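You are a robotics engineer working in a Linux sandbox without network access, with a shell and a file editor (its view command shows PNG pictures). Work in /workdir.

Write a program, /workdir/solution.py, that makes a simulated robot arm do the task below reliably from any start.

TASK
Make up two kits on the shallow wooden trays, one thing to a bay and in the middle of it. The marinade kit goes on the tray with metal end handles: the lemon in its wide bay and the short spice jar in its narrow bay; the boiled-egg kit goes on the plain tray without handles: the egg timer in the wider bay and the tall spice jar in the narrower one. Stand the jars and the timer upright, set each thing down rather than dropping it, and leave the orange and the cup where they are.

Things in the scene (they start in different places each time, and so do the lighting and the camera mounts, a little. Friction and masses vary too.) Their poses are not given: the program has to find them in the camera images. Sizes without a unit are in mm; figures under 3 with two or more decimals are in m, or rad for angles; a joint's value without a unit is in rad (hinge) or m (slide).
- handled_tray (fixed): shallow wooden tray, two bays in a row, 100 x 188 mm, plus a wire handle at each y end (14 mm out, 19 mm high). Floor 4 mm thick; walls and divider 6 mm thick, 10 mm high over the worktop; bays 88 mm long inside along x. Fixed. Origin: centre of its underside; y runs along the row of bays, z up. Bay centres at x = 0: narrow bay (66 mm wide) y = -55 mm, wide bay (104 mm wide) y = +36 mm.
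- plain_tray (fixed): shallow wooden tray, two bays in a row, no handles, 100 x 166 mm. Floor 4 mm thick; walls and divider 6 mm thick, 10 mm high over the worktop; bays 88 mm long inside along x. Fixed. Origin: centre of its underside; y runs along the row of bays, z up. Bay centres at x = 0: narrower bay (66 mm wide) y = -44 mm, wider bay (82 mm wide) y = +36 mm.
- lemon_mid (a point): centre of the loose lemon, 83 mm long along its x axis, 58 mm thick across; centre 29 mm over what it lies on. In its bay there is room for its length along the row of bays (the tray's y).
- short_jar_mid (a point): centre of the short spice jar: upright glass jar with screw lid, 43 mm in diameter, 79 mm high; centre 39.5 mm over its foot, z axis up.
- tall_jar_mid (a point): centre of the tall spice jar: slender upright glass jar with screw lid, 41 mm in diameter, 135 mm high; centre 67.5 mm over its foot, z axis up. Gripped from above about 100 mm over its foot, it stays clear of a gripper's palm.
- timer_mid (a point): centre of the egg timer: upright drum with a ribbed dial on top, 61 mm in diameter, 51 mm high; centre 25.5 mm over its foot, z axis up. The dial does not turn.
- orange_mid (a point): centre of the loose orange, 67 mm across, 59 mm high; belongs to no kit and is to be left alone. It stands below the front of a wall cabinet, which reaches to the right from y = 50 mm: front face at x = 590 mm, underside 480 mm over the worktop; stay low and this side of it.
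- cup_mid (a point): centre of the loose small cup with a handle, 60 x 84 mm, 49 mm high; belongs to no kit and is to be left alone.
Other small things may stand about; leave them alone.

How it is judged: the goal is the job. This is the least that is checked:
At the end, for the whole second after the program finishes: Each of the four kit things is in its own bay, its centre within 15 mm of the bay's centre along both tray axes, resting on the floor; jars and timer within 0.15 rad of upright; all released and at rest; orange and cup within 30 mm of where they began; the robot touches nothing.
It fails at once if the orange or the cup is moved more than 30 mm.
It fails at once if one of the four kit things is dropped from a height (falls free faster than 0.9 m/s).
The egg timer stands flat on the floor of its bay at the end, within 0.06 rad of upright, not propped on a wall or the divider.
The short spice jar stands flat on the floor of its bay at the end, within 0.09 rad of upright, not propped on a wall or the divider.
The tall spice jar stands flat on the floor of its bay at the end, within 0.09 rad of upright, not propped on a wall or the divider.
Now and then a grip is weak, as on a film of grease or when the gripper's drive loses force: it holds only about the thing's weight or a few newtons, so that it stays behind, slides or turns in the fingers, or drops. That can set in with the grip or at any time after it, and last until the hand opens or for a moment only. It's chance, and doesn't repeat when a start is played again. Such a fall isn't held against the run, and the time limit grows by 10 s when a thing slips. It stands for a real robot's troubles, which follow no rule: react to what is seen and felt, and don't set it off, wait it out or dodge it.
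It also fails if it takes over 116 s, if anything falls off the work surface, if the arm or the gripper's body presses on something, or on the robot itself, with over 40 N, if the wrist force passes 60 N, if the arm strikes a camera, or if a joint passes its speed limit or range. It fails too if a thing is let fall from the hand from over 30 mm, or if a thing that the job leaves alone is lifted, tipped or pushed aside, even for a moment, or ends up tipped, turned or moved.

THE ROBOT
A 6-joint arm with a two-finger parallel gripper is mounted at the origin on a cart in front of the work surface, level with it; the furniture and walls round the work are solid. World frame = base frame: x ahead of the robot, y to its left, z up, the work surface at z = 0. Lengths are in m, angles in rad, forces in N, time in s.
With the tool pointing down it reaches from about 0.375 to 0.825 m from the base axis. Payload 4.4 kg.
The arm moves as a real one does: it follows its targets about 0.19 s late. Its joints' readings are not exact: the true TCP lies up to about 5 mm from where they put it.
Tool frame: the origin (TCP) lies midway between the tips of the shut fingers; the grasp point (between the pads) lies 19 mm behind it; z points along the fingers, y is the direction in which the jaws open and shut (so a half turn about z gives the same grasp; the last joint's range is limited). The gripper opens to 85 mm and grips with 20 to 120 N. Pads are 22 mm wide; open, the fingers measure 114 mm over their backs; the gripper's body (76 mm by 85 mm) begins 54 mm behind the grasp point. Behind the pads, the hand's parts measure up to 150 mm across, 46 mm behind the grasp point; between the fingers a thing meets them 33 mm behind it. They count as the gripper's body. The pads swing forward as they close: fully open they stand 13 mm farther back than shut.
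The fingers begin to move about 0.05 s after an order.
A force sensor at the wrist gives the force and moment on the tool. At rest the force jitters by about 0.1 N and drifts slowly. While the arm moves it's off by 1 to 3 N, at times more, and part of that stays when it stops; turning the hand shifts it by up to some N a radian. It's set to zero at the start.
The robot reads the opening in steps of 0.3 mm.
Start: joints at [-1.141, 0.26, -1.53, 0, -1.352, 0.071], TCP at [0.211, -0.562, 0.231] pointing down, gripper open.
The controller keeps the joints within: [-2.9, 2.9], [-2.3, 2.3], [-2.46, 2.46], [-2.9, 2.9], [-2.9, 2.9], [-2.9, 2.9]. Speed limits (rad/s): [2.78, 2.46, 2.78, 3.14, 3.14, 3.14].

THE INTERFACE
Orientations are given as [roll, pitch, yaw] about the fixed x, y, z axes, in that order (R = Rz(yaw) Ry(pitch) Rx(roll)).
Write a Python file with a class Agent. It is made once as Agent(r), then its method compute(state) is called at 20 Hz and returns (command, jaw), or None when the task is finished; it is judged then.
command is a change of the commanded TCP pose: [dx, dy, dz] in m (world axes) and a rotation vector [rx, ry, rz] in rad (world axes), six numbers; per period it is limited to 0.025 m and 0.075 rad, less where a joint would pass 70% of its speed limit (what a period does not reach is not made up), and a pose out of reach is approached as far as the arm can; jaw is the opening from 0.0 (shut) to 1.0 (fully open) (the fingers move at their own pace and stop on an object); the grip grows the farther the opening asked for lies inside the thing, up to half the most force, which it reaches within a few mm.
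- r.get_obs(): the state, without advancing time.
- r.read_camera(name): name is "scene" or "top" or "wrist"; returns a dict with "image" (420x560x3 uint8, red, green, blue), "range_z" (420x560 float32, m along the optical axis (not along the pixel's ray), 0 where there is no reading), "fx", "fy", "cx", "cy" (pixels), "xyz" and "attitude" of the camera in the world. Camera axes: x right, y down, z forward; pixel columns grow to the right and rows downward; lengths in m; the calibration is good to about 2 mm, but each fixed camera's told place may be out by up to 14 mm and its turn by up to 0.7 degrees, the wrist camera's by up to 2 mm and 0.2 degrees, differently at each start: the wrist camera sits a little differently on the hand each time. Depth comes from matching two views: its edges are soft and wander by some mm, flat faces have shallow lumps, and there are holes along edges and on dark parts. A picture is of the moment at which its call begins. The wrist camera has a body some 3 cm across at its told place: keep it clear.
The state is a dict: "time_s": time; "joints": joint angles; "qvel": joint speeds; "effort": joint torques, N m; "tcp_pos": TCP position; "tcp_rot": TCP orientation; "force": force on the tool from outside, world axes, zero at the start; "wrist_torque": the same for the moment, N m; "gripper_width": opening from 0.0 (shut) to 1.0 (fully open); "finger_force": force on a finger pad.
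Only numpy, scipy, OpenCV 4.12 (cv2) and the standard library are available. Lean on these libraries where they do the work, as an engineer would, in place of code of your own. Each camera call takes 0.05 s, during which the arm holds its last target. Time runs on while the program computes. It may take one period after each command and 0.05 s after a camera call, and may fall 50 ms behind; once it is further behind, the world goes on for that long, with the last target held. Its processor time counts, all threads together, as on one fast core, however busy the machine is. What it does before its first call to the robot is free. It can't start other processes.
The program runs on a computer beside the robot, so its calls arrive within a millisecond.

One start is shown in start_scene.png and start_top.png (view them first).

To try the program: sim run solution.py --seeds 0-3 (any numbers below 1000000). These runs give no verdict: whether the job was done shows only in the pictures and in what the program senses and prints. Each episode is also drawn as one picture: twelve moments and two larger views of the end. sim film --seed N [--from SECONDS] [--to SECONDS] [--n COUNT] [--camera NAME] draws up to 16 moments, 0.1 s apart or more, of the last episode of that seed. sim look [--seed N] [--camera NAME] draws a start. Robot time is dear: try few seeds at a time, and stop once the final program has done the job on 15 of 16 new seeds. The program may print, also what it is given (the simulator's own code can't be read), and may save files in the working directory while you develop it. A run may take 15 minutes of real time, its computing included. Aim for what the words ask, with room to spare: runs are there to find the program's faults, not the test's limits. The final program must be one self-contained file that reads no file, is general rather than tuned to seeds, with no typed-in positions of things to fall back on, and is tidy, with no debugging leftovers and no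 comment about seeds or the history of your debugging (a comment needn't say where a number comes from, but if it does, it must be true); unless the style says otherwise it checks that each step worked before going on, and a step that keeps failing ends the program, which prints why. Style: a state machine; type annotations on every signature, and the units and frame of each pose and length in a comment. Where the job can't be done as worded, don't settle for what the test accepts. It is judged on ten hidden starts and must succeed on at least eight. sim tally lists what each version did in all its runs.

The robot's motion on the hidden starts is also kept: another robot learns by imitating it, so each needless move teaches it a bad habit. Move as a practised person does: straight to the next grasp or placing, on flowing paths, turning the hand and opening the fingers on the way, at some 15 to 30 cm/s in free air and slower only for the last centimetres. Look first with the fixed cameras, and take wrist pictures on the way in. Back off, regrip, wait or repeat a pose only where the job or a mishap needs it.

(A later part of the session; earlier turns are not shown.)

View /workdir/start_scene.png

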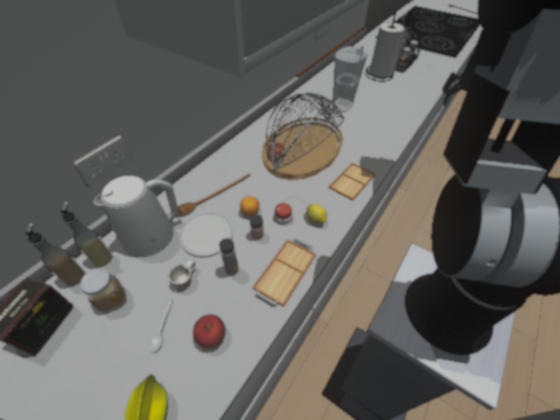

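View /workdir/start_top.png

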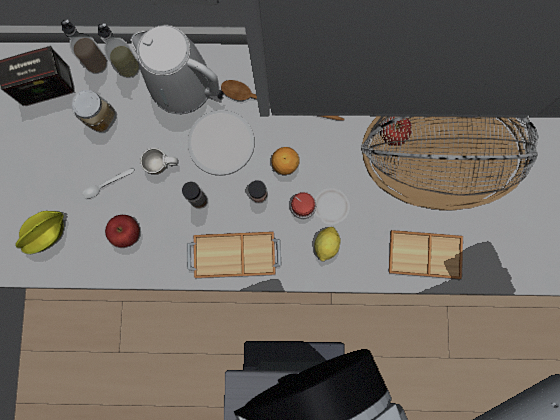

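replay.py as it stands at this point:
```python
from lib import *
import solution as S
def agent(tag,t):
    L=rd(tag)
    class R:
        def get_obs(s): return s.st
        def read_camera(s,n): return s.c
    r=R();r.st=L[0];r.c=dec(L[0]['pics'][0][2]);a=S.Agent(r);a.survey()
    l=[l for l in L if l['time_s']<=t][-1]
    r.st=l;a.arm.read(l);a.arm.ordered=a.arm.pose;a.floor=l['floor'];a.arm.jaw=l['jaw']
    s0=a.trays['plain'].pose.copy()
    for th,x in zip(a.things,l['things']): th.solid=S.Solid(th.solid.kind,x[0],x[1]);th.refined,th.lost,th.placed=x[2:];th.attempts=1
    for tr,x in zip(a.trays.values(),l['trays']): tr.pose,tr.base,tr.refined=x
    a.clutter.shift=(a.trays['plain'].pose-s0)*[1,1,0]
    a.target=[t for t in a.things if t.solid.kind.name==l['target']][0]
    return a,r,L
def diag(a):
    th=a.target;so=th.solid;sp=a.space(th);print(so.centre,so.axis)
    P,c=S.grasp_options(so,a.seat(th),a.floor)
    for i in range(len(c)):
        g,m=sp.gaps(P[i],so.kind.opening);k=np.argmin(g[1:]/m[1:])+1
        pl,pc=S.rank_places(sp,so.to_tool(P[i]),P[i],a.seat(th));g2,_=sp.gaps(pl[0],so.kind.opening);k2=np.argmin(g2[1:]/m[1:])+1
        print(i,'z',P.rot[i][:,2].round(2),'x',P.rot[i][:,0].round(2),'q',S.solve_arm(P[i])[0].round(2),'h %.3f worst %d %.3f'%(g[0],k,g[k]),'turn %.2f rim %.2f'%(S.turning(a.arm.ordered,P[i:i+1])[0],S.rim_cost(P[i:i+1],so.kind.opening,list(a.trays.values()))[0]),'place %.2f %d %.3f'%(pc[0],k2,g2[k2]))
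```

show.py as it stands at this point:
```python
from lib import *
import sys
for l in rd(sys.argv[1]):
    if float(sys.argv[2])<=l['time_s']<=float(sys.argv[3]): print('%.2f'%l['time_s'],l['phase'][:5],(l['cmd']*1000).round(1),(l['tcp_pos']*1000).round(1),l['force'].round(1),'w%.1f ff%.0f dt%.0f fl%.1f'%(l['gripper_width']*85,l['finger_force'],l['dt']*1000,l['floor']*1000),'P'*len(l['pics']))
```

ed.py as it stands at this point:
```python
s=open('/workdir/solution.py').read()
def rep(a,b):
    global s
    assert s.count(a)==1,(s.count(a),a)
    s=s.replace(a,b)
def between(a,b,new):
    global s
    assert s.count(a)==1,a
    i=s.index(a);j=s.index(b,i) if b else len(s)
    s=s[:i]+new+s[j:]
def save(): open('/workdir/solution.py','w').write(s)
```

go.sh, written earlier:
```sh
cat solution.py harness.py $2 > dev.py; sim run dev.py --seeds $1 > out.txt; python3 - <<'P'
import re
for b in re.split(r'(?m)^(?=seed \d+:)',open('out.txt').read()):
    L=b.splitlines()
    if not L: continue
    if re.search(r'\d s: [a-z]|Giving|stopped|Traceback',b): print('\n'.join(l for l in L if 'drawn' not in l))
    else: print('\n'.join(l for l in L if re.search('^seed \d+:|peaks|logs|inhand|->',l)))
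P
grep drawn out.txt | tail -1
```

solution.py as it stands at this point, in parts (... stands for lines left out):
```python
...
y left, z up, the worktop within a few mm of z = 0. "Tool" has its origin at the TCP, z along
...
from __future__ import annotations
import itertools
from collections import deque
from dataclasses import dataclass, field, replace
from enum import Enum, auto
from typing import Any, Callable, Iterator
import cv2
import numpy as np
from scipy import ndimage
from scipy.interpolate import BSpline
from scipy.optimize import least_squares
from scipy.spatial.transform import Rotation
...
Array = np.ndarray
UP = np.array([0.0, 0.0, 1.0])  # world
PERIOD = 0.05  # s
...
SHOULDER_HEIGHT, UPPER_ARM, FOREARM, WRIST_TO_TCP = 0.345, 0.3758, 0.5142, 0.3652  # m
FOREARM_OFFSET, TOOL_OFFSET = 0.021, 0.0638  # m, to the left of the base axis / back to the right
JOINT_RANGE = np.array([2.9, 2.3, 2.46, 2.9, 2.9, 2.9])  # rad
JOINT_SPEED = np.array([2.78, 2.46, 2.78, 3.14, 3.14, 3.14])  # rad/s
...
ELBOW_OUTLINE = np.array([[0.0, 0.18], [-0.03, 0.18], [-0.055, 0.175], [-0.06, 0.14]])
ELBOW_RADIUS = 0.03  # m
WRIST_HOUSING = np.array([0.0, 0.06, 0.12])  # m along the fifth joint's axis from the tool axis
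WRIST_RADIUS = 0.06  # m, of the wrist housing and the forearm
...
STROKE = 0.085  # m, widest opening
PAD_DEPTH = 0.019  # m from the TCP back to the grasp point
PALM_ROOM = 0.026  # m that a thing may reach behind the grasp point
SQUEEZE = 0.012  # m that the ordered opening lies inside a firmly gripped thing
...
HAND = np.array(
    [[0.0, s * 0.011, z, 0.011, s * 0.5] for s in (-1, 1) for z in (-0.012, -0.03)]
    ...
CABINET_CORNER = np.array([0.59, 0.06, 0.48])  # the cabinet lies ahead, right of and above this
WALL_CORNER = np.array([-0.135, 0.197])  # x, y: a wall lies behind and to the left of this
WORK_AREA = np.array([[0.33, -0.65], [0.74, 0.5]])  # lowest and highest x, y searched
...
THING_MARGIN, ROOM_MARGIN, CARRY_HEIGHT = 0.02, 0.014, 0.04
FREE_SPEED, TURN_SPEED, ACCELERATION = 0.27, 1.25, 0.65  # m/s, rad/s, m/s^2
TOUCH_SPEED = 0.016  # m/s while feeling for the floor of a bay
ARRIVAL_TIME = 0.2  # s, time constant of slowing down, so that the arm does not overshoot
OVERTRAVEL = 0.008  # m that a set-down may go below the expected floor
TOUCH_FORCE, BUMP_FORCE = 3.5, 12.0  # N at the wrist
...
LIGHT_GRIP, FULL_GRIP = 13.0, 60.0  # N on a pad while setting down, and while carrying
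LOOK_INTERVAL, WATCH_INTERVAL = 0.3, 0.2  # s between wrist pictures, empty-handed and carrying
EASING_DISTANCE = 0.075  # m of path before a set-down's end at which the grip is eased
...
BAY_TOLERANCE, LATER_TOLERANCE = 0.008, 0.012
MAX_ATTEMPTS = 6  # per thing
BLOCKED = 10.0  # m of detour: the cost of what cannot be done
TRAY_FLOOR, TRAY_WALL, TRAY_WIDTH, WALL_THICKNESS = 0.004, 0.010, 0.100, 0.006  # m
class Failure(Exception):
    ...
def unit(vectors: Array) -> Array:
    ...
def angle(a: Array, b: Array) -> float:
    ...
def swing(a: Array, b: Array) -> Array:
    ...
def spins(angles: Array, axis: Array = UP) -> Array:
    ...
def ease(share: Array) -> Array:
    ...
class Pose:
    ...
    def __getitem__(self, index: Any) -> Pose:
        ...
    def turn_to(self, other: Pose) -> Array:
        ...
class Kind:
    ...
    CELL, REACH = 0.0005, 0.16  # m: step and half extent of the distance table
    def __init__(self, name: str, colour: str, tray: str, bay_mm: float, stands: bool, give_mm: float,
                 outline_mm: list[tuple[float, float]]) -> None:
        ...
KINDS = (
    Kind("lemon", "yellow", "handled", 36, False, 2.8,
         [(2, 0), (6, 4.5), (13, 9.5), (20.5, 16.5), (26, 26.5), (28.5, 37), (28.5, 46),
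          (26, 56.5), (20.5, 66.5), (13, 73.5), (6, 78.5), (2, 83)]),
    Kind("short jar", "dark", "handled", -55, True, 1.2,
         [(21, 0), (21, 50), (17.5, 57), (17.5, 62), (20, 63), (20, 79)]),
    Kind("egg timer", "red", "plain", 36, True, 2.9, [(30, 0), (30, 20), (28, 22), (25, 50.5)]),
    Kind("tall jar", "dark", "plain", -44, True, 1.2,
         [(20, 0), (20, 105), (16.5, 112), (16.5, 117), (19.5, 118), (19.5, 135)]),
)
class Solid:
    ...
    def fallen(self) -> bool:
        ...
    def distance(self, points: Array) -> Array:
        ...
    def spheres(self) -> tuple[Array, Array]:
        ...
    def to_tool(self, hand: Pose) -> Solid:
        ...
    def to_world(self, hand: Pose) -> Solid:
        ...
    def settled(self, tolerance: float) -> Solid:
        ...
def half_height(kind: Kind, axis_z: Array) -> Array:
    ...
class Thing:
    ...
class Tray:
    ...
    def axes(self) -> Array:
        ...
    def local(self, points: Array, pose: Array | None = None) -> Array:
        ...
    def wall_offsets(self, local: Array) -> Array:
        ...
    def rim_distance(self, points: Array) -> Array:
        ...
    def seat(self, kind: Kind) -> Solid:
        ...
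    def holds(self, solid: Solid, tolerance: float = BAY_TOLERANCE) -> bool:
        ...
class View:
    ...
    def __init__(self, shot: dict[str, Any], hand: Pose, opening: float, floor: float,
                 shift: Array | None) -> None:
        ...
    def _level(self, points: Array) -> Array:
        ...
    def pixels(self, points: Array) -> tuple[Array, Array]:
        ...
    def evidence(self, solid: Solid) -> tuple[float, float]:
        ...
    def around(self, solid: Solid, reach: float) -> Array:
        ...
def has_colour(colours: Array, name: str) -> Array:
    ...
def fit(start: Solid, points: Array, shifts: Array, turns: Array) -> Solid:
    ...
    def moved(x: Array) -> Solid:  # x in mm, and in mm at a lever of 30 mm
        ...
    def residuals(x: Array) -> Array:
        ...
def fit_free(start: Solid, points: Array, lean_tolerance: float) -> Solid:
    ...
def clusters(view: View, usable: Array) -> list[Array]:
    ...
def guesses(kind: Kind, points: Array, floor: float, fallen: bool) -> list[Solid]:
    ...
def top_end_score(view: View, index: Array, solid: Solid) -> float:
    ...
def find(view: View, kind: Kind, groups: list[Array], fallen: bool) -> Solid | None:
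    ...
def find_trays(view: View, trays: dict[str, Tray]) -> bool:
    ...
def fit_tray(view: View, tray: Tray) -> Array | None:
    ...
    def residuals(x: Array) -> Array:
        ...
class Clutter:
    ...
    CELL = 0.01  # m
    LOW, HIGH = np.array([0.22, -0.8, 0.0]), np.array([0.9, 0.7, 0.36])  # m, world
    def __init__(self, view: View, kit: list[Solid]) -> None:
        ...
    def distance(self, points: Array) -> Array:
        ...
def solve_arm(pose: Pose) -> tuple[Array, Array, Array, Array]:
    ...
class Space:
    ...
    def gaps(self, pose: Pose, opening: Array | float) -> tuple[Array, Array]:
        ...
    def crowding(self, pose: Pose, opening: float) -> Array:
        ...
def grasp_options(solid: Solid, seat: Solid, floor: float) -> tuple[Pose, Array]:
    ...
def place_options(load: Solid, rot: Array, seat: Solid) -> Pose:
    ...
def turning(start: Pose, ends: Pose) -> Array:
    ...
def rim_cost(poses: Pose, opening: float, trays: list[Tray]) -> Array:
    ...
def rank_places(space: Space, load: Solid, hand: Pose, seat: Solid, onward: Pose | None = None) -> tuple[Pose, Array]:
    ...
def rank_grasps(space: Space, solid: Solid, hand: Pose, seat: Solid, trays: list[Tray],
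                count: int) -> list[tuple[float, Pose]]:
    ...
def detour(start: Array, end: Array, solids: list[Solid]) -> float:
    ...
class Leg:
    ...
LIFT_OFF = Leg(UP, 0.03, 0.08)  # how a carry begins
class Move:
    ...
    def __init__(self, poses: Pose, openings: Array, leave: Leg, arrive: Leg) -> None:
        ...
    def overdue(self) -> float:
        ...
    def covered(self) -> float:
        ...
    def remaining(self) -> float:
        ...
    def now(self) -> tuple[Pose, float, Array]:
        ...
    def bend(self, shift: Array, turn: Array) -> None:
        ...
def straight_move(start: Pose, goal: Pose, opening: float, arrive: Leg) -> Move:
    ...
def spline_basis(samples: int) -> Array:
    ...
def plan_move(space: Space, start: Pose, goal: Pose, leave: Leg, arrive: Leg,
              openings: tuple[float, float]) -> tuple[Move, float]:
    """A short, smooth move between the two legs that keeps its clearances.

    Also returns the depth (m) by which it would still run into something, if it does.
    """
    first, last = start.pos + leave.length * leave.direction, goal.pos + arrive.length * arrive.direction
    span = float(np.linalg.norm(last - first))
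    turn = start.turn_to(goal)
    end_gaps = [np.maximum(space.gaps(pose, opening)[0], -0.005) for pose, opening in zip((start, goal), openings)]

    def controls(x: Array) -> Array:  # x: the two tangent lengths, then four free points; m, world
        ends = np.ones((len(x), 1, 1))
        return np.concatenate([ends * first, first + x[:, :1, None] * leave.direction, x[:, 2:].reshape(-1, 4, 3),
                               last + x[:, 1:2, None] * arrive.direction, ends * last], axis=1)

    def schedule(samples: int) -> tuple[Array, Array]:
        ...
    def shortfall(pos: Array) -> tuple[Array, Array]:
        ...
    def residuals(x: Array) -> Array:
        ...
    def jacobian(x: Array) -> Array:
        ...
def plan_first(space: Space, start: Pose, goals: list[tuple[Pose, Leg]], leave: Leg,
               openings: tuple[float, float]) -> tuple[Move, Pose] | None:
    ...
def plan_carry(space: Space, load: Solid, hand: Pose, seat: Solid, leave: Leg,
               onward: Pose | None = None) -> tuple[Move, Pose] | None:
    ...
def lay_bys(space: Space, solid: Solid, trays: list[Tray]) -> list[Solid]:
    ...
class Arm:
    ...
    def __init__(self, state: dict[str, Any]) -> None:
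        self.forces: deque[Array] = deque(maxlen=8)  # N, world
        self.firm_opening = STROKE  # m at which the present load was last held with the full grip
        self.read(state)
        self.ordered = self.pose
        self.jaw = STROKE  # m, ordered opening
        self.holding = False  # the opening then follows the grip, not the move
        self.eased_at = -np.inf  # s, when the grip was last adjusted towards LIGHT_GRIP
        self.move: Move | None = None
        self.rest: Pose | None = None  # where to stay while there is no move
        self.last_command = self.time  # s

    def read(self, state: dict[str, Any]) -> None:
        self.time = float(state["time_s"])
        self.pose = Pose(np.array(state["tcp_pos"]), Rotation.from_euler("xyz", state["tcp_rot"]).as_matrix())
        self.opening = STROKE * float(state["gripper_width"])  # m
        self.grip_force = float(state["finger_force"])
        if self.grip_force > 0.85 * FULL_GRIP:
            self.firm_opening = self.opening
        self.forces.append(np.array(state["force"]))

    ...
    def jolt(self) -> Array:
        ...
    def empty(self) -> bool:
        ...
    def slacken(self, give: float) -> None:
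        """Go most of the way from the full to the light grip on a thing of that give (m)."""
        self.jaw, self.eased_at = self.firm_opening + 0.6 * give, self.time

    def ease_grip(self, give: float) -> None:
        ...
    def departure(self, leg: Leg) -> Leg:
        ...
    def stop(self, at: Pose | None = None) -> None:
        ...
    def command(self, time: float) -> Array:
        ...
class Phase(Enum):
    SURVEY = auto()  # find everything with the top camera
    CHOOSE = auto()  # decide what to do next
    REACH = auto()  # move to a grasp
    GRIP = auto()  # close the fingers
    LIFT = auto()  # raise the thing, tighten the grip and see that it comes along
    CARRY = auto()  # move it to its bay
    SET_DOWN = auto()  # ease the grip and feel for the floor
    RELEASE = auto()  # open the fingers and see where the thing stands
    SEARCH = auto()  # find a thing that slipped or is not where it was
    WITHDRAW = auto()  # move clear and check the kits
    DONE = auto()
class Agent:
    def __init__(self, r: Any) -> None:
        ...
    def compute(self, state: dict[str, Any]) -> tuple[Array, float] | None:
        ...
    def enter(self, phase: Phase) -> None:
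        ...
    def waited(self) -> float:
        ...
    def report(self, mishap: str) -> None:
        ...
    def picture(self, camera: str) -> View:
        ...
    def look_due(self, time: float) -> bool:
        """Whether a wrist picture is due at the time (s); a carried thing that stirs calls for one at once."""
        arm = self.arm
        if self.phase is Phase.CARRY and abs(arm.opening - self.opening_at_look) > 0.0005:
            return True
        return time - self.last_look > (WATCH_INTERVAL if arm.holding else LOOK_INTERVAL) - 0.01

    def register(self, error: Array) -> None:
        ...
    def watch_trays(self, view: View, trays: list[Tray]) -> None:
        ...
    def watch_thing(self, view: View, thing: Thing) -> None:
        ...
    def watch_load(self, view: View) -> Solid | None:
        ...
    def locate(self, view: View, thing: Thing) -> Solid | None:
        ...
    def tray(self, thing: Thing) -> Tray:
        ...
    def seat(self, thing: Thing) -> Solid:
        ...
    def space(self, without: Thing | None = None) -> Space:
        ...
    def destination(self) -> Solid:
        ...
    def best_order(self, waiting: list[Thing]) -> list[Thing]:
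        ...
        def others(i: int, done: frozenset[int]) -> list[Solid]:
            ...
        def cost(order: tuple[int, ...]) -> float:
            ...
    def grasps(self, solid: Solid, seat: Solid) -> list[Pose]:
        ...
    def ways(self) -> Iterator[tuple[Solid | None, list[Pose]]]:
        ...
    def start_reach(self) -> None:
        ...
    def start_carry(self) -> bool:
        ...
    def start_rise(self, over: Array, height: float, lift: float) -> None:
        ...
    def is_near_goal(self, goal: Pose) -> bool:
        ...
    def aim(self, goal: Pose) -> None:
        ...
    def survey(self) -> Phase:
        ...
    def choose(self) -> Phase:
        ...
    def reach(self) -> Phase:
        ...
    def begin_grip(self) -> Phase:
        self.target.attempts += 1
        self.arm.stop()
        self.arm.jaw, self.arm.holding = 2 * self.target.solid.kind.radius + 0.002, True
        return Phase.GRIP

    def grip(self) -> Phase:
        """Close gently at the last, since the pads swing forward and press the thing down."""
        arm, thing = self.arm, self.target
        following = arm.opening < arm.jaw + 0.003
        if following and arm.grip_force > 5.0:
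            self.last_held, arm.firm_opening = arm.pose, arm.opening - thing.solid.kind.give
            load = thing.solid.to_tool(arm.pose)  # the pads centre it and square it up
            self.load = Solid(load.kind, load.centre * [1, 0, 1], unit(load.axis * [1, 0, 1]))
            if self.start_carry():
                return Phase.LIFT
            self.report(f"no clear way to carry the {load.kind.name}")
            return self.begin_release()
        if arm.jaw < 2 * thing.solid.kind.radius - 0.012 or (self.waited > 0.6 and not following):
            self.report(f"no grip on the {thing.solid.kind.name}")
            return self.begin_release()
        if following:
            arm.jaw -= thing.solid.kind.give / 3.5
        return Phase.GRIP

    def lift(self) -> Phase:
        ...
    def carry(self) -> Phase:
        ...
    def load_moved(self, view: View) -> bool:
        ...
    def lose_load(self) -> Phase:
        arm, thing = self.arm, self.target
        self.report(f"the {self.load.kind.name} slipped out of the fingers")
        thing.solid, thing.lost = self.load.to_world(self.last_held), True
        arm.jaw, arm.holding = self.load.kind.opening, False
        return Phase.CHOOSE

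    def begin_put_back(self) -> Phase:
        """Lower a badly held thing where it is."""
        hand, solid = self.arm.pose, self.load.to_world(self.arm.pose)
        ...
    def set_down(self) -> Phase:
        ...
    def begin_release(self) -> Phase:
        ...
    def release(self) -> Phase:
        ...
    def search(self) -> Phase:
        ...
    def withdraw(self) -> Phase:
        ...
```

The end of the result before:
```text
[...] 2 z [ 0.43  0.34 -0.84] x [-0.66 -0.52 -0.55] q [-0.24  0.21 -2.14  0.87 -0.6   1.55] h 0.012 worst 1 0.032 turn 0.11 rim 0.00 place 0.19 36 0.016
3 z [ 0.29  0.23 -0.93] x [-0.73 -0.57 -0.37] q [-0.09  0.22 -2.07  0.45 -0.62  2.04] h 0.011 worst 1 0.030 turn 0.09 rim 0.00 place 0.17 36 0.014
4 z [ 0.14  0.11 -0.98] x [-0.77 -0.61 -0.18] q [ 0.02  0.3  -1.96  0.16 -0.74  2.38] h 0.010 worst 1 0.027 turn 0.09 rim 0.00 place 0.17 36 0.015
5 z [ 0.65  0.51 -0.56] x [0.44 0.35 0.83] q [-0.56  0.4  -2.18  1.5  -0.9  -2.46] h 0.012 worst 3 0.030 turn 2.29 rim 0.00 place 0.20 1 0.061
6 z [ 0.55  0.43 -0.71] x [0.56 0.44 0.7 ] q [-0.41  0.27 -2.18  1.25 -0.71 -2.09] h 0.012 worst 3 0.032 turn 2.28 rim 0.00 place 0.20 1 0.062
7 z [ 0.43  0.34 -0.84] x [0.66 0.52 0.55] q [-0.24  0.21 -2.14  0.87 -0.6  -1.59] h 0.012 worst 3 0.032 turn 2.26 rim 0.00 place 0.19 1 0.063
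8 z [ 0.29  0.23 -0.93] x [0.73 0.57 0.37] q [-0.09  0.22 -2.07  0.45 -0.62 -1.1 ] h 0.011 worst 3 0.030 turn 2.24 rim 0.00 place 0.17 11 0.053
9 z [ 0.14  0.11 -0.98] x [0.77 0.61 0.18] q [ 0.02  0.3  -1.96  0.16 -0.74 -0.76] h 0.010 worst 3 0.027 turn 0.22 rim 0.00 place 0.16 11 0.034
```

```bash
cd /workdir && cat > t1.py <<'E'
from replay import *
a,r,L=agent('11616',1e3)
print(a.arm.pose.pos,a.arm.pose.rot.round(2),S.solve_arm(a.arm.pose)[0],a.arm.jaw)
o=S.plan_move
def pm(sp,st,g,l,ar,op):
    m,d=o(sp,st,g,l,ar,op)
    P=S.Pose(m.pos,m.rots.as_matrix());G,_=sp.gaps(P,m.openings);k=np.unravel_index(np.argmin(G[:,1:]),G[:,1:].shape)
    print('carry' if sp.load else 'reach',g.pos.round(3),round(d,4),k,G[:,1:].min().round(4),G.shape,S.solve_arm(g)[0].round(2))
    return m,d
S.plan_move=pm
try: a.start_reach()
except Exception as e: print(e)
E
python3 t1.py | head -40; python3 show.py 11616 23.3 26.5 | awk 'NR%3==0'
```

View /workdir/v.png

```text
[0.5195 0.0906 0.1794] [[ 0. -1. -0.]
 [-1. -0. -0.]
 [ 0.  0. -1.]] [ 0.2547  0.1125 -1.8033 -0.0012 -1.2272  1.8256] 0.07200000000000001
carry [0.427 0.088 0.101] 0.0022 (np.int64(0), np.int64(18)) -0.007 (147, 44) [ 0.62  0.57 -1.68 -0.4  -1.6   2.71]
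carry [0.429 0.088 0.101] 0.0022 (np.int64(0), np.int64(18)) -0.007 (147, 44) [ 0.71  0.48 -1.83 -0.51 -1.49  2.61]
carry [0.43  0.088 0.101] 0.0022 (np.int64(0), np.int64(18)) -0.007 (147, 44) [ 0.78  0.37 -1.99 -0.63 -1.37  2.53]
carry [0.432 0.088 0.101] 0.0022 (np.int64(0), np.int64(18)) -0.007 (147, 44) [ 0.84  0.24 -2.17 -0.76 -1.25  2.45]
carry [0.433 0.089 0.101] 0.0022 (np.int64(0), np.int64(18)) -0.007 (147, 44) [ 0.87  0.09 -2.36 -0.9  -1.11  2.37]
carry [0.426 0.087 0.104] 0.0022 (np.int64(1), np.int64(18)) -0.007 (147, 44) [ 0.66  0.74 -1.56 -0.45 -1.75  2.75]
carry [0.428 0.086 0.104] 0.0022 (np.int64(1), np.int64(18)) -0.007 (147, 44) [ 0.75  0.64 -1.73 -0.57 -1.63  2.68]
carry [0.43  0.086 0.104] 0.0022 (np.int64(1), np.int64(18)) -0.007 (147, 44) [ 0.84  0.52 -1.92 -0.7  -1.5   2.63]
carry [0.432 0.087 0.104] 0.0022 (np.int64(1), np.int64(18)) -0.007 (147, 44) [ 0.91  0.39 -2.13 -0.85 -1.37  2.6 ]
carry [0.434 0.088 0.104] 0.0022 (np.int64(1), np.int64(18)) -0.007 (147, 44) [ 0.96  0.25 -2.34 -1.02 -1.23  2.58]
reach [0.553 0.008 0.015] -0.0161 (np.int64(129), np.int64(12)) 0.0125 (130, 39) [-0.41  0.27 -2.18  1.25 -0.71  1.06]
23.41 CARRY [547.4 204.2 129.5] [548.9 208.3 102.8] [-0.5  0.3 -1.7] w39.7 ff60 dt15 fl0.9 P
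23.61 CARRY [519.9 176.5 136.5] [553.5 210.4 126.1] [ 0.5  0.8 -0.5] w41.5 ff0 dt20 fl0.9 P
23.81 CARRY [492.7 149.3 140.3] [537.2 194.4 138.1] [1.  0.8 0.5] w41.8 ff0 dt81 fl0.9 P
24.06 SEARC [490.6 147.2 141.9] [499.2 157.1 148. ] [-0.6 -0.4  0.1] w28.4 ff0 dt1 fl0.9 
24.21 SEARC [490.6 147.2 141.9] [496.  151.9 150.8] [-0.6  0.2 -0.1] w49.0 ff0 dt2 fl0.9 
24.41 SEARC [490.6 147.2 141.9] [492.1 148.5 143.1] [-0.2  0.1 -0.2] w72.0 ff0 dt1 fl0.7 
24.56 SEARC [490.6 147.2 141.9] [489.9 147.1 140.4] [0.1 0.3 0.1] w72.0 ff0 dt1 fl0.7 
24.76 SEARC [490.6 147.2 141.9] [489.7 146.8 140.1] [-0.1  0.2  0.2] w72.0 ff0 dt1 fl0.6 
24.91 SEARC [490.6 147.2 143.1] [489.6 146.7 140.3] [0.1 0.3 0. ] w72.0 ff0 dt60 fl0.5 P
25.11 SEARC [490.6 147.2 154.9] [490.3 146.9 142.3] [ 0.   0.1 -0.1] w72.0 ff0 dt1 fl0.5 
25.31 SEARC [490.6 147.2 181.7] [486.1 145.2 148.6] [-0.6 -0.8 -0.5] w72.0 ff0 dt1 fl0.6 
25.46 SEARC [492.9 142.7 187.8] [487.6 145.8 167.9] [-0.9 -0.4 -0.1] w72.0 ff0 dt2 fl0.6 
25.66 SEARC [505.1 118.7 180.9] [495.3 144.6 190.4] [-0.3  1.   1.1] w72.0 ff0 dt2 fl0.6 
25.81 SEARC [515.2  98.5 177.1] [500.3 129.1 188.9] [-0.5  0.   0.2] w72.0 ff0 dt30 fl0.5 P
26.01 SEARC [518.3  92.4 179. ] [509.4 104.4 178.1] [-0.1 -0.1 -0.2] w72.0 ff0 dt1 fl0.5 
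26.21 SEARC [519.6  89.9 180.5] [516.5  93.  177.1] [-0.2 -0.1  0.1] w72.0 ff0 dt1 fl0.4 
26.36 SEARC [519.6  89.9 180.5] [519.2  91.  179.1] [-0.4  0.4 -0.1] w72.0 ff0 dt1 fl0.4
```

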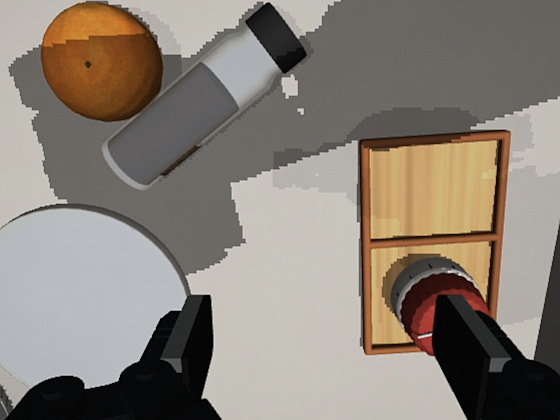

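```bash
cd /workdir && cp solution.py sol_bak.py && python3 - <<'E'
from ed import *
rep("""    end_gaps = [np.maximum(space.gaps(pose, opening)[0], -0.005) for pose, opening in zip((start, goal), openings)]
""","""    end_gaps = [space.gaps(start, openings[0])[0], np.maximum(space.gaps(goal, openings[1])[0], -0.005)]
""")
rep("""        self.firm_opening = STROKE  # m at which the present load was last held with the full grip
""","")
rep("""        if self.grip_force > 0.85 * FULL_GRIP:
            self.firm_opening = self.opening
""","")
rep('''        """Go most of the way from the full to the light grip on a thing of that give (m)."""
        self.jaw, self.eased_at = self.firm_opening + 0.6 * give, self.time
''','''        """Go most of the way from the present to the light grip on a thing of that give (m)."""
        excess = min(self.grip_force / FULL_GRIP, 1.0) - 0.4
        self.jaw = self.opening + give * excess if excess > 0.2 else max(self.jaw, self.opening - 0.3 * give)
        self.eased_at = self.time
''')
rep("""            self.last_held, arm.firm_opening = arm.pose, arm.opening - thing.solid.kind.give
""","""            self.last_held = arm.pose
""")
rep("""        self.target.attempts += 1
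        self.arm.stop()
        self.arm.jaw, self.arm.holding = 2 * self.target.solid.kind.radius + 0.002, True
""","""        spare = 0.007 if self.target.attempts else 0.002  # m: what has rolled or leans is wider
        self.target.attempts += 1
        self.arm.stop()
        self.arm.jaw, self.arm.holding = 2 * self.target.solid.kind.radius + spare, True
""")
rep("""        arm.jaw, arm.holding = self.load.kind.opening, False
        return Phase.CHOOSE
""","""        arm.jaw, arm.holding = self.load.kind.opening, False
        heights = np.maximum(arm.pose.pos[2] + np.array([0.03, 0.015, 0.0]), arm.ordered.pos[2])  # not down onto it
        stops = Pose(arm.ordered.pos * [1, 1, 0] + np.outer(heights, UP), np.repeat([arm.ordered.rot], 3, axis=0))
        arm.stop(stops[np.argmin(self.space().crowding(stops, arm.jaw))])
        return Phase.CHOOSE
""")
rep("""        if self.phase is Phase.CARRY and abs(arm.opening - self.opening_at_look) > 0.0005:
            return True
""","""        stirs = abs(arm.opening - self.opening_at_look) > 0.0005
        if stirs and (self.phase is Phase.CARRY or (self.phase is Phase.SET_DOWN and arm.empty)):
            return True
""")
save()
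E
rm logs/*; sh go.sh 50,51,53,54 inj.py 2>/dev/null
```

```text
seed 50: ran (30.26 s, 0.36 s of it while the program computed)
  peaks (forces smoothed over 0.04 s; joint_speed as a share of its limit): {'wrist_N': 28.51, 'joint_speed': 0.52}
  printed:
    /workdir/logs/1799224364256736519.pkl
    0.00 REACH lemon c=[ 0.515 -0.037  0.028] ax=[-0.99  0.15  0.  ] tcp=[ 0.211 -0.561  0.231] yaw=[-3.14  0.   -1.21] w=0.0851 ff=0
    4.07 LIFT lemon c=[ 0.521 -0.034  0.032] ax=[-0.98  0.17  0.  ] tcp=[ 0.521 -0.035  0.017] yaw=[-3.14 -0.   -0.17] w=0.0561 ff=13
       INJECT 6.02 lemon [0.4303 0.175  0.0745]
    6.3 s: the lemon has moved in the fingers.
    6.5 s: the lemon has moved in the fingers.
    6.57 RELEASE lemon c=[0.417 0.197 0.03 ] ax=[-0.11  0.77 -0.63] tcp=[0.419 0.185 0.022] yaw=[-3.14 -0.   -1.43] w=0.0558 ff=0
    6.82 REACH egg timer c=[0.549 0.222 0.025] ax=[0. 0. 1.] tcp=[0.419 0.173 0.019] yaw=[ 3.14 -0.   -1.43] w=0.0818 ff=0
    9.30 LIFT egg timer c=[0.547 0.224 0.026] ax=[0. 0. 1.] tcp=[0.548 0.224 0.012] yaw=[-3.14 -0.   -1.31] w=0.0573 ff=12
       INJECT 12.05 egg timer [ 0.4128 -0.2328  0.0667]
    12.65 RELEASE egg timer c=[ 0.414 -0.243  0.035] ax=[-0.01  0.    1.  ] tcp=[ 0.414 -0.243  0.02 ] yaw=[-3.14 -0.01 -1.31] w=0.0567 ff=6
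    12.90 REACH short jar c=[ 0.423 -0.052  0.04 ] ax=[0. 0. 1.] tcp=[ 0.413 -0.243  0.018] yaw=[-3.14 -0.   -1.31] w=0.0827 ff=0
    15.21 LIFT short jar c=[ 0.423 -0.054  0.041] ax=[0. 0. 1.] tcp=[ 0.423 -0.055  0.035] yaw=[ 3.14 -0.   -1.31] w=0.0424 ff=12
       INJECT 16.11 short jar [ 0.4251 -0.0209  0.0832]
    16.3 s: the short jar slipped out of the fingers.
    16.31 SEARCH short jar c=[0.426 0.001 0.08 ] ax=[-0.  0.  1.] tcp=[0.428 0.027 0.082] yaw=[-3.14 -0.   -1.31] w=0.0439 ff=0
    16.91 REACH short jar c=[0.422 0.013 0.041] ax=[0. 0. 1.] tcp=[0.431 0.072 0.115] yaw=[-3.13 -0.   -1.31] w=0.0741 ff=0
    19.61 LIFT short jar c=[0.422 0.012 0.041] ax=[0. 0. 1.] tcp=[0.422 0.012 0.036] yaw=[-3.14 -0.   -1.31] w=0.0427 ff=7
    21.56 RELEASE short jar c=[0.431 0.099 0.045] ax=[-0. -0.  1.] tcp=[0.431 0.099 0.04 ] yaw=[-3.14 -0.   -1.31] w=0.0424 ff=20
    21.81 REACH tall jar c=[0.553 0.086 0.068] ax=[0. 0. 1.] tcp=[0.43  0.099 0.038] yaw=[ 3.14 -0.   -1.31] w=0.0699 ff=0
    24.26 LIFT tall jar c=[0.555 0.085 0.07 ] ax=[0. 0. 1.] tcp=[0.557 0.083 0.096] yaw=[-3.14 -0.12 -1.31] w=0.0406 ff=5
       INJECT 26.81 tall jar [ 0.4169 -0.3204  0.1136]
    27.21 RELEASE tall jar c=[ 0.413 -0.32   0.079] ax=[-0.  0.  1.] tcp=[ 0.414 -0.323  0.105] yaw=[ 3.14 -0.12 -1.31] w=0.0409 ff=13
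    28.86 DONE tall jar c=[ 0.408 -0.324  0.073] ax=[0. 0. 1.] tcp=[ 0.413 -0.323  0.178] yaw=[ 3.14 -0.   -1.31] w=0.0720 ff=0
         -> lemon err [-3. -1.  0.] axis [0.19 0.98 0.  ] True False
         -> short jar err [-2. -1. -2.] axis [0. 0. 1.] True False
         -> egg timer err [-1. -5. -2.] axis [0. 0. 1.] True False
         -> tall jar err [-5. -4. -1.] axis [0. 0. 1.] True False
    Both kits are made up after 28.9 s.
         -> min gaps mm clutter/things/cabinet/wall [51. 13. 11. 14.]
         -> bystanders moved mm [([0.45, 0.42], 0.4), ([0.6, 0.35], 0.8), ([0.64, 0.05], 11.9)]
seed 51: ran (38.58 s, 1.18 s of it while the program computed)
  peaks (forces smoothed over 0.04 s; joint_speed as a share of its limit): {'wrist_N': 33.68, 'joint_speed': 0.53}
  printed:
    /workdir/logs/1799224364250500500.pkl
    0.00 REACH short jar c=[ 0.426 -0.044  0.04 ] ax=[0. 0. 1.] tcp=[ 0.211 -0.561  0.231] yaw=[ 3.14  0.   -1.21] w=0.0851 ff=0
    3.90 LIFT short jar c=[ 0.431 -0.057  0.039] ax=[0. 0. 1.] tcp=[ 0.431 -0.057  0.035] yaw=[-3.14 -0.   -1.05] w=0.0424 ff=11
       INJECT 5.70 short jar [ 0.4287 -0.3178  0.0854]
    5.8 s: the short jar has moved in the fingers.
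    6.10 RELEASE short jar c=[ 0.428 -0.348  0.046] ax=[0. 0. 1.] tcp=[ 0.429 -0.348  0.051] yaw=[ 3.14 -0.   -0.78] w=0.0427 ff=6
    6.35 REACH lemon c=[ 0.535 -0.029  0.028] ax=[-0.96  0.28  0.  ] tcp=[ 0.429 -0.349  0.05 ] yaw=[ 3.14 -0.   -0.78] w=0.0699 ff=0
    9.31 LIFT lemon c=[ 0.538 -0.025  0.03 ] ax=[-0.95  0.31  0.  ] tcp=[ 0.539 -0.025  0.016] yaw=[-3.14 -0.   -0.31] w=0.0561 ff=11
       INJECT 11.26 lemon [ 0.4546 -0.2377  0.0736]
    11.46 RELEASE lemon c=[ 0.443 -0.257  0.052] ax=[ 0.08  1.   -0.  ] tcp=[ 0.443 -0.258  0.037] yaw=[-3.13 -0.   -1.65] w=0.0594 ff=9
    11.71 REACH egg timer c=[0.546 0.11  0.025] ax=[0. 0. 1.] tcp=[ 0.436 -0.257  0.031] yaw=[ 3.14 -0.   -1.65] w=0.0845 ff=0
    14.71 LIFT egg timer c=[0.544 0.109 0.024] ax=[0. 0. 1.] tcp=[0.545 0.109 0.008] yaw=[-3.14 -0.   -1.57] w=0.0573 ff=14
       INJECT 15.71 egg timer [0.4982 0.1384 0.0718]
    16.1 s: the egg timer slipped out of the fingers.
    16.06 SEARCH egg timer c=[0.467 0.155 0.073] ax=[-0. -0.  1.] tcp=[0.438 0.172 0.049] yaw=[-3.13  0.   -1.57] w=0.0588 ff=0
    16.66 REACH egg timer c=[0.436 0.155 0.032] ax=[-0.03  0.13  0.99] tcp=[0.427 0.175 0.081] yaw=[-3.13  0.   -1.57] w=0.0851 ff=0
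    19.01 LIFT egg timer c=[0.436 0.155 0.032] ax=[-0.02  0.13  0.99] tcp=[0.437 0.152 0.012] yaw=[ 3.13 -0.13 -1.31] w=0.0588 ff=8
    20.81 RELEASE egg timer c=[0.425 0.174 0.028] ax=[-0. -0.  1.] tcp=[0.425 0.173 0.008] yaw=[-3.14 -0.   -1.31] w=0.0585 ff=17
    21.06 REACH tall jar c=[0.556 0.208 0.068] ax=[0. 0. 1.] tcp=[0.424 0.173 0.006] yaw=[-3.14 -0.   -1.31] w=0.0842 ff=0
    23.66 LIFT tall jar c=[0.554 0.211 0.068] ax=[0. 0. 1.] tcp=[0.555 0.211 0.092] yaw=[-3.14 -0.   -1.31] w=0.0406 ff=11
       INJECT 24.26 tall jar [0.552  0.21   0.0917]
    24.4 s: the tall jar has moved in the fingers.
    24.6 s: the tall jar slipped out of the fingers.
    24.56 SEARCH tall jar c=[0.554 0.21  0.096] ax=[-0. -0.  1.] tcp=[0.54  0.192 0.138] yaw=[-3.13  0.   -1.31] w=0.0418 ff=0
    27.93 REACH tall jar c=[0.591 0.04  0.022] ax=[-0.77 -0.64 -0.01] tcp=[0.514 0.062 0.186] yaw=[-3.14 -0.   -1.31] w=0.0720 ff=0
    31.86 LIFT tall jar c=[0.592 0.041 0.021] ax=[-0.77 -0.64 -0.01] tcp=[0.564 0.017 0.016] yaw=[-3.14  0.78 -2.45] w=0.0406 ff=5
    35.28 RELEASE tall jar c=[0.429 0.092 0.072] ax=[0. 0. 1.] tcp=[0.427 0.087 0.109] yaw=[-3.14 -0.8  -1.93] w=0.0403 ff=18
    37.18 DONE tall jar c=[0.429 0.093 0.071] ax=[0. 0. 1.] tcp=[0.427 0.089 0.174] yaw=[ 3.14 -0.01 -1.93] w=0.0720 ff=0
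         -> lemon err [3. 6. 1.] axis [0.19 0.98 0.  ] True False
         -> short jar err [-2.  1. -1.] axis [0. 0. 1.] True False
         -> egg timer err [ 0. -1. -3.] axis [0. 0. 1.] True False
         -> tall jar err [-1. -1. -1.] axis [0. 0. 1.] True False
    Both kits are made up after 37.2 s.
         -> min gaps mm clutter/things/cabinet/wall [-10. -10.  15.  19.]
         -> bystanders moved mm [([0.45, 0.4], 1.2), ([0.61, 0.33], 1.1), ([0.62, 0.02], 3.7)]
seed 53: ran (39.84 s, 0.49 s of it while the program computed)
  peaks (forces smoothed over 0.04 s; joint_speed as a share of its limit): {'wrist_N': 33.66, 'joint_speed': 0.43}
  printed:
    /workdir/logs/1799224364234827847.pkl
    0.00 REACH egg timer c=[ 0.436 -0.083  0.025] ax=[0. 0. 1.] tcp=[ 0.211 -0.561  0.231] yaw=[ 3.14  0.   -1.21] w=0.0851 ff=0
    3.87 LIFT egg timer c=[ 0.438 -0.073  0.025] ax=[0. 0. 1.] tcp=[ 0.439 -0.073  0.008] yaw=[-3.14 -0.   -0.79] w=0.0582 ff=12
       INJECT 5.52 egg timer [0.4119 0.1524 0.0714]
    5.7 s: the egg timer has moved in the fingers.
    5.82 RELEASE egg timer c=[0.408 0.184 0.022] ax=[-0.  0.  1.] tcp=[0.411 0.183 0.031] yaw=[ 3.14 -0.   -0.26] w=0.0612 ff=0
    6.02 REACH lemon c=[0.54  0.204 0.028] ax=[-1.   -0.02  0.  ] tcp=[0.41  0.183 0.024] yaw=[ 3.14  0.   -0.26] w=0.0806 ff=0
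    8.18 LIFT lemon c=[0.542 0.205 0.032] ax=[-1.   -0.07  0.  ] tcp=[0.541 0.205 0.016] yaw=[ 3.14 -0.    0.07] w=0.0561 ff=12
       INJECT 10.73 lemon [ 0.4031 -0.2247  0.0685]
    10.8 s: the lemon has moved in the fingers.
    11.83 RELEASE lemon c=[ 0.406 -0.242  0.029] ax=[-0.12  0.99 -0.  ] tcp=[ 0.406 -0.241  0.022] yaw=[-3.14 -0.   -1.45] w=0.0540 ff=0
         -> lemon err [26. 31. 10.] axis [ 0.84  0.55 -0.  ] False False
    12.08 REACH lemon c=[ 0.43  -0.21   0.044] ax=[ 0.84  0.55 -0.  ] tcp=[ 0.405 -0.241  0.02 ] yaw=[-3.14 -0.   -1.45] w=0.0803 ff=0
    15.94 LIFT lemon c=[ 0.432 -0.207  0.036] ax=[ 0.86 -0.51  0.  ] tcp=[ 0.431 -0.208  0.02 ] yaw=[ 3.14  0.   -0.53] w=0.0603 ff=10
    16.3 s: the grip on the lemon does not hold.
    17.14 RELEASE lemon c=[ 0.429 -0.206  0.035] ax=[ 0.8  -0.47  0.38] tcp=[ 0.432 -0.207  0.02 ] yaw=[ 3.14  0.   -0.53] w=0.0600 ff=14
         -> lemon err [28. 35.  2.] axis [ 0.82 -0.58  0.  ] False False
    17.34 REACH lemon c=[ 0.433 -0.206  0.037] ax=[ 0.82 -0.58  0.  ] tcp=[ 0.432 -0.208  0.02 ] yaw=[ 3.14 -0.   -0.53] w=0.0791 ff=0
    18.09 LIFT lemon c=[ 0.433 -0.206  0.037] ax=[ 0.82 -0.58  0.  ] tcp=[ 0.432 -0.206  0.021] yaw=[-3.14 -0.   -0.61] w=0.0600 ff=5
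    19.94 RELEASE lemon c=[ 0.405 -0.239  0.037] ax=[ 0.13 -0.99 -0.  ] tcp=[ 0.405 -0.239  0.021] yaw=[ 3.14 -0.   -1.44] w=0.0594 ff=18
    20.19 REACH tall jar c=[ 0.539 -0.03   0.068] ax=[0. 0. 1.] tcp=[ 0.405 -0.24   0.02 ] yaw=[ 3.14 -0.   -1.45] w=0.0845 ff=0
    22.89 LIFT tall jar c=[ 0.535 -0.031  0.069] ax=[0. 0. 1.] tcp=[ 0.537 -0.033  0.095] yaw=[-3.14 -0.12 -1.05] w=0.0406 ff=11
       INJECT 24.29 tall jar [0.437  0.0897 0.1134]
    24.4 s: the tall jar has moved in the fingers.
    24.74 RELEASE tall jar c=[0.417 0.106 0.072] ax=[0. 0. 1.] tcp=[0.419 0.102 0.108] yaw=[ 3.14 -0.12 -1.05] w=0.0403 ff=4
    24.99 REACH short jar c=[0.55  0.088 0.04 ] ax=[0. 0. 1.] tcp=[0.418 0.102 0.105] yaw=[ 3.14 -0.12 -1.05] w=0.0678 ff=0
    27.44 LIFT short jar c=[0.552 0.087 0.041] ax=[0. 0. 1.] tcp=[0.553 0.087 0.037] yaw=[-3.14 -0.   -1.05] w=0.0424 ff=11
       INJECT 30.09 short jar [ 0.4175 -0.3257  0.0806]
    30.2 s: the short jar has moved in the fingers.
    30.49 RELEASE short jar c=[ 0.419 -0.332  0.043] ax=[-0.  0.  1.] tcp=[ 0.419 -0.333  0.05 ] yaw=[-3.14 -0.01 -1.31] w=0.0427 ff=6
    30.74 REACH lemon c=[ 0.415 -0.253  0.035] ax=[ 0.11 -0.99  0.  ] tcp=[ 0.418 -0.332  0.049] yaw=[-3.14 -0.   -1.31] w=0.0702 ff=0
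    32.69 LIFT lemon c=[ 0.415 -0.253  0.035] ax=[ 0.2  -0.98  0.  ] tcp=[ 0.414 -0.253  0.018] yaw=[ 3.14  0.   -1.36] w=0.0609 ff=10
    33.0 s: the grip on the lemon does not hold.
    33.79 RELEASE lemon c=[ 0.414 -0.256  0.034] ax=[ 0.19 -0.92 -0.35] tcp=[ 0.414 -0.252  0.018] yaw=[ 3.14  0.   -1.37] w=0.0609 ff=14
         -> lemon err [ 12. -12.   0.] axis [ 0.13 -0.99  0.  ] False False
    33.99 REACH lemon c=[ 0.416 -0.252  0.035] ax=[ 0.13 -0.99  0.  ] tcp=[ 0.415 -0.253  0.018] yaw=[ 3.14 -0.   -1.36] w=0.0800 ff=0
    34.69 LIFT lemon c=[ 0.416 -0.252  0.035] ax=[ 0.13 -0.99  0.  ] tcp=[ 0.415 -0.252  0.018] yaw=[ 3.14 -0.   -1.44] w=0.0603 ff=14
    35.1 s: the grip on the lemon does not hold.
    35.89 RELEASE lemon c=[ 0.416 -0.255  0.034] ax=[ 0.12 -0.92 -0.38] tcp=[ 0.415 -0.252  0.021] yaw=[ 3.14  0.   -1.44] w=0.0600 ff=11
         -> lemon err [ 11. -11.   1.] axis [ 0.2  -0.98  0.  ] False False
    36.09 REACH lemon c=[ 0.415 -0.251  0.035] ax=[ 0.2  -0.98  0.  ] tcp=[ 0.415 -0.252  0.02 ] yaw=[ 3.14  0.   -1.44] w=0.0791 ff=0
    36.84 LIFT lemon c=[ 0.415 -0.251  0.035] ax=[ 0.2  -0.98  0.  ] tcp=[ 0.415 -0.252  0.019] yaw=[ 3.14 -0.   -1.37] w=0.0603 ff=10
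    37.2 s: the grip on the lemon does not hold.
    38.24 RELEASE lemon c=[ 0.416 -0.256  0.033] ax=[ 0.18 -0.91 -0.37] tcp=[ 0.415 -0.252  0.019] yaw=[-3.14 -0.   -1.37] w=0.0600 ff=16
         -> lemon err [ 13. -11.   0.] axis [ 0.22 -0.98  0.  ] False False
    Giving up at 38.4 s: the lemon is not in its bay after 6 attempts.
         -> min gaps mm clutter/things/cabinet/wall [54.  9.  4. 21.]
         -> bystanders moved mm [([0.46, 0.41], 0.9), ([0.61, 0.35], 2.0), ([0.64, 0.05], 1.4)]
seed 54: ran (29.17 s, 0.32 s of it while the program computed)
  peaks (forces smoothed over 0.04 s; joint_speed as a share of its limit): {'wrist_N': 22.07, 'joint_speed': 0.42}
  printed:
    /workdir/logs/1799224364328273576.pkl
    0.00 REACH short jar c=[ 0.532 -0.017  0.04 ] ax=[0. 0. 1.] tcp=[ 0.211 -0.561  0.231] yaw=[ 3.14  0.   -1.21] w=0.0851 ff=0
    4.11 LIFT short jar c=[ 0.523 -0.015  0.04 ] ax=[0. 0. 1.] tcp=[ 0.523 -0.015  0.035] yaw=[-3.14 -0.   -1.57] w=0.0424 ff=11
       INJECT 6.11 short jar [ 0.4199 -0.3116  0.0846]
    6.3 s: the short jar has moved in the fingers.
    6.51 RELEASE short jar c=[ 0.41  -0.339  0.047] ax=[0. 0. 1.] tcp=[ 0.41  -0.339  0.05 ] yaw=[ 3.14 -0.   -1.57] w=0.0424 ff=9
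    6.76 REACH egg timer c=[ 0.445 -0.064  0.025] ax=[0. 0. 1.] tcp=[ 0.411 -0.339  0.048] yaw=[ 3.14 -0.   -1.57] w=0.0699 ff=0
    9.37 LIFT egg timer c=[ 0.443 -0.067  0.024] ax=[0. 0. 1.] tcp=[ 0.442 -0.067  0.007] yaw=[ 3.14 -0.   -1.57] w=0.0582 ff=13
       INJECT 10.97 egg timer [0.4228 0.144  0.0714]
    11.2 s: the egg timer has moved in the fingers.
    11.27 RELEASE egg timer c=[0.42  0.182 0.022] ax=[0. 0. 1.] tcp=[0.42  0.178 0.03 ] yaw=[ 3.14 -0.   -1.57] w=0.0615 ff=0
    11.47 REACH tall jar c=[0.557 0.21  0.068] ax=[0. 0. 1.] tcp=[0.418 0.178 0.024] yaw=[ 3.14 -0.01 -1.57] w=0.0809 ff=0
    14.02 LIFT tall jar c=[0.561 0.209 0.068] ax=[0. 0. 1.] tcp=[0.561 0.208 0.091] yaw=[ 3.14 -0.   -1.57] w=0.0406 ff=11
       INJECT 14.62 tall jar [0.5583 0.2075 0.0924]
    14.9 s: the tall jar slipped out of the fingers.
    14.92 SEARCH tall jar c=[0.56  0.208 0.098] ax=[-0. -0.  1.] tcp=[0.547 0.195 0.142] yaw=[-3.13  0.   -1.39] w=0.0418 ff=0
    15.57 REACH tall jar c=[0.562 0.208 0.068] ax=[0. 0. 1.] tcp=[0.513 0.172 0.172] yaw=[-3.14 -0.   -1.18] w=0.0720 ff=0
    18.37 LIFT tall jar c=[0.562 0.207 0.068] ax=[0. 0. 1.] tcp=[0.562 0.207 0.091] yaw=[ 3.14 -0.   -1.31] w=0.0406 ff=7
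    20.52 RELEASE tall jar c=[0.412 0.101 0.071] ax=[0. 0. 1.] tcp=[0.412 0.1   0.094] yaw=[ 3.14  0.   -0.52] w=0.0406 ff=13
    20.77 REACH lemon c=[0.561 0.089 0.028] ax=[-0.96  0.26  0.  ] tcp=[0.413 0.101 0.094] yaw=[ 3.14 -0.   -0.52] w=0.0681 ff=0
    23.07 LIFT lemon c=[0.558 0.091 0.031] ax=[-0.94  0.33  0.  ] tcp=[0.559 0.09  0.015] yaw=[ 3.14 -0.   -0.34] w=0.0561 ff=12
       INJECT 25.22 lemon [ 0.4196 -0.2329  0.0721]
    25.3 s: the lemon has moved in the fingers.
    26.27 RELEASE lemon c=[ 0.409 -0.249  0.03 ] ax=[-0.02  1.   -0.  ] tcp=[ 0.409 -0.25   0.022] yaw=[-3.14 -0.   -1.55] w=0.0546 ff=8
    27.77 DONE lemon c=[ 0.406 -0.245  0.034] ax=[0.42 0.91 0.  ] tcp=[ 0.407 -0.249  0.098] yaw=[ 3.14 -0.   -1.55] w=0.0851 ff=0
         -> lemon err [-2.  3.  1.] axis [0.42 0.91 0.  ] True False
         -> short jar err [-1.  1. -1.] axis [0. 0. 1.] True False
         -> egg timer err [-1.  3. -2.] axis [0. 0. 1.] True False
         -> tall jar err [-2.  0. -1.] axis [0. 0. 1.] True False
    Both kits are made up after 27.8 s.
         -> min gaps mm clutter/things/cabinet/wall [46. 18.  9. 21.]
         -> bystanders moved mm [([0.45, 0.4], 1.1), ([0.62, 0.33], 1.4), ([0.64, 0.01], 0.5)]
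4 run
seed 54 drawn, picture: /workdir/pics/film_59_54.png
```

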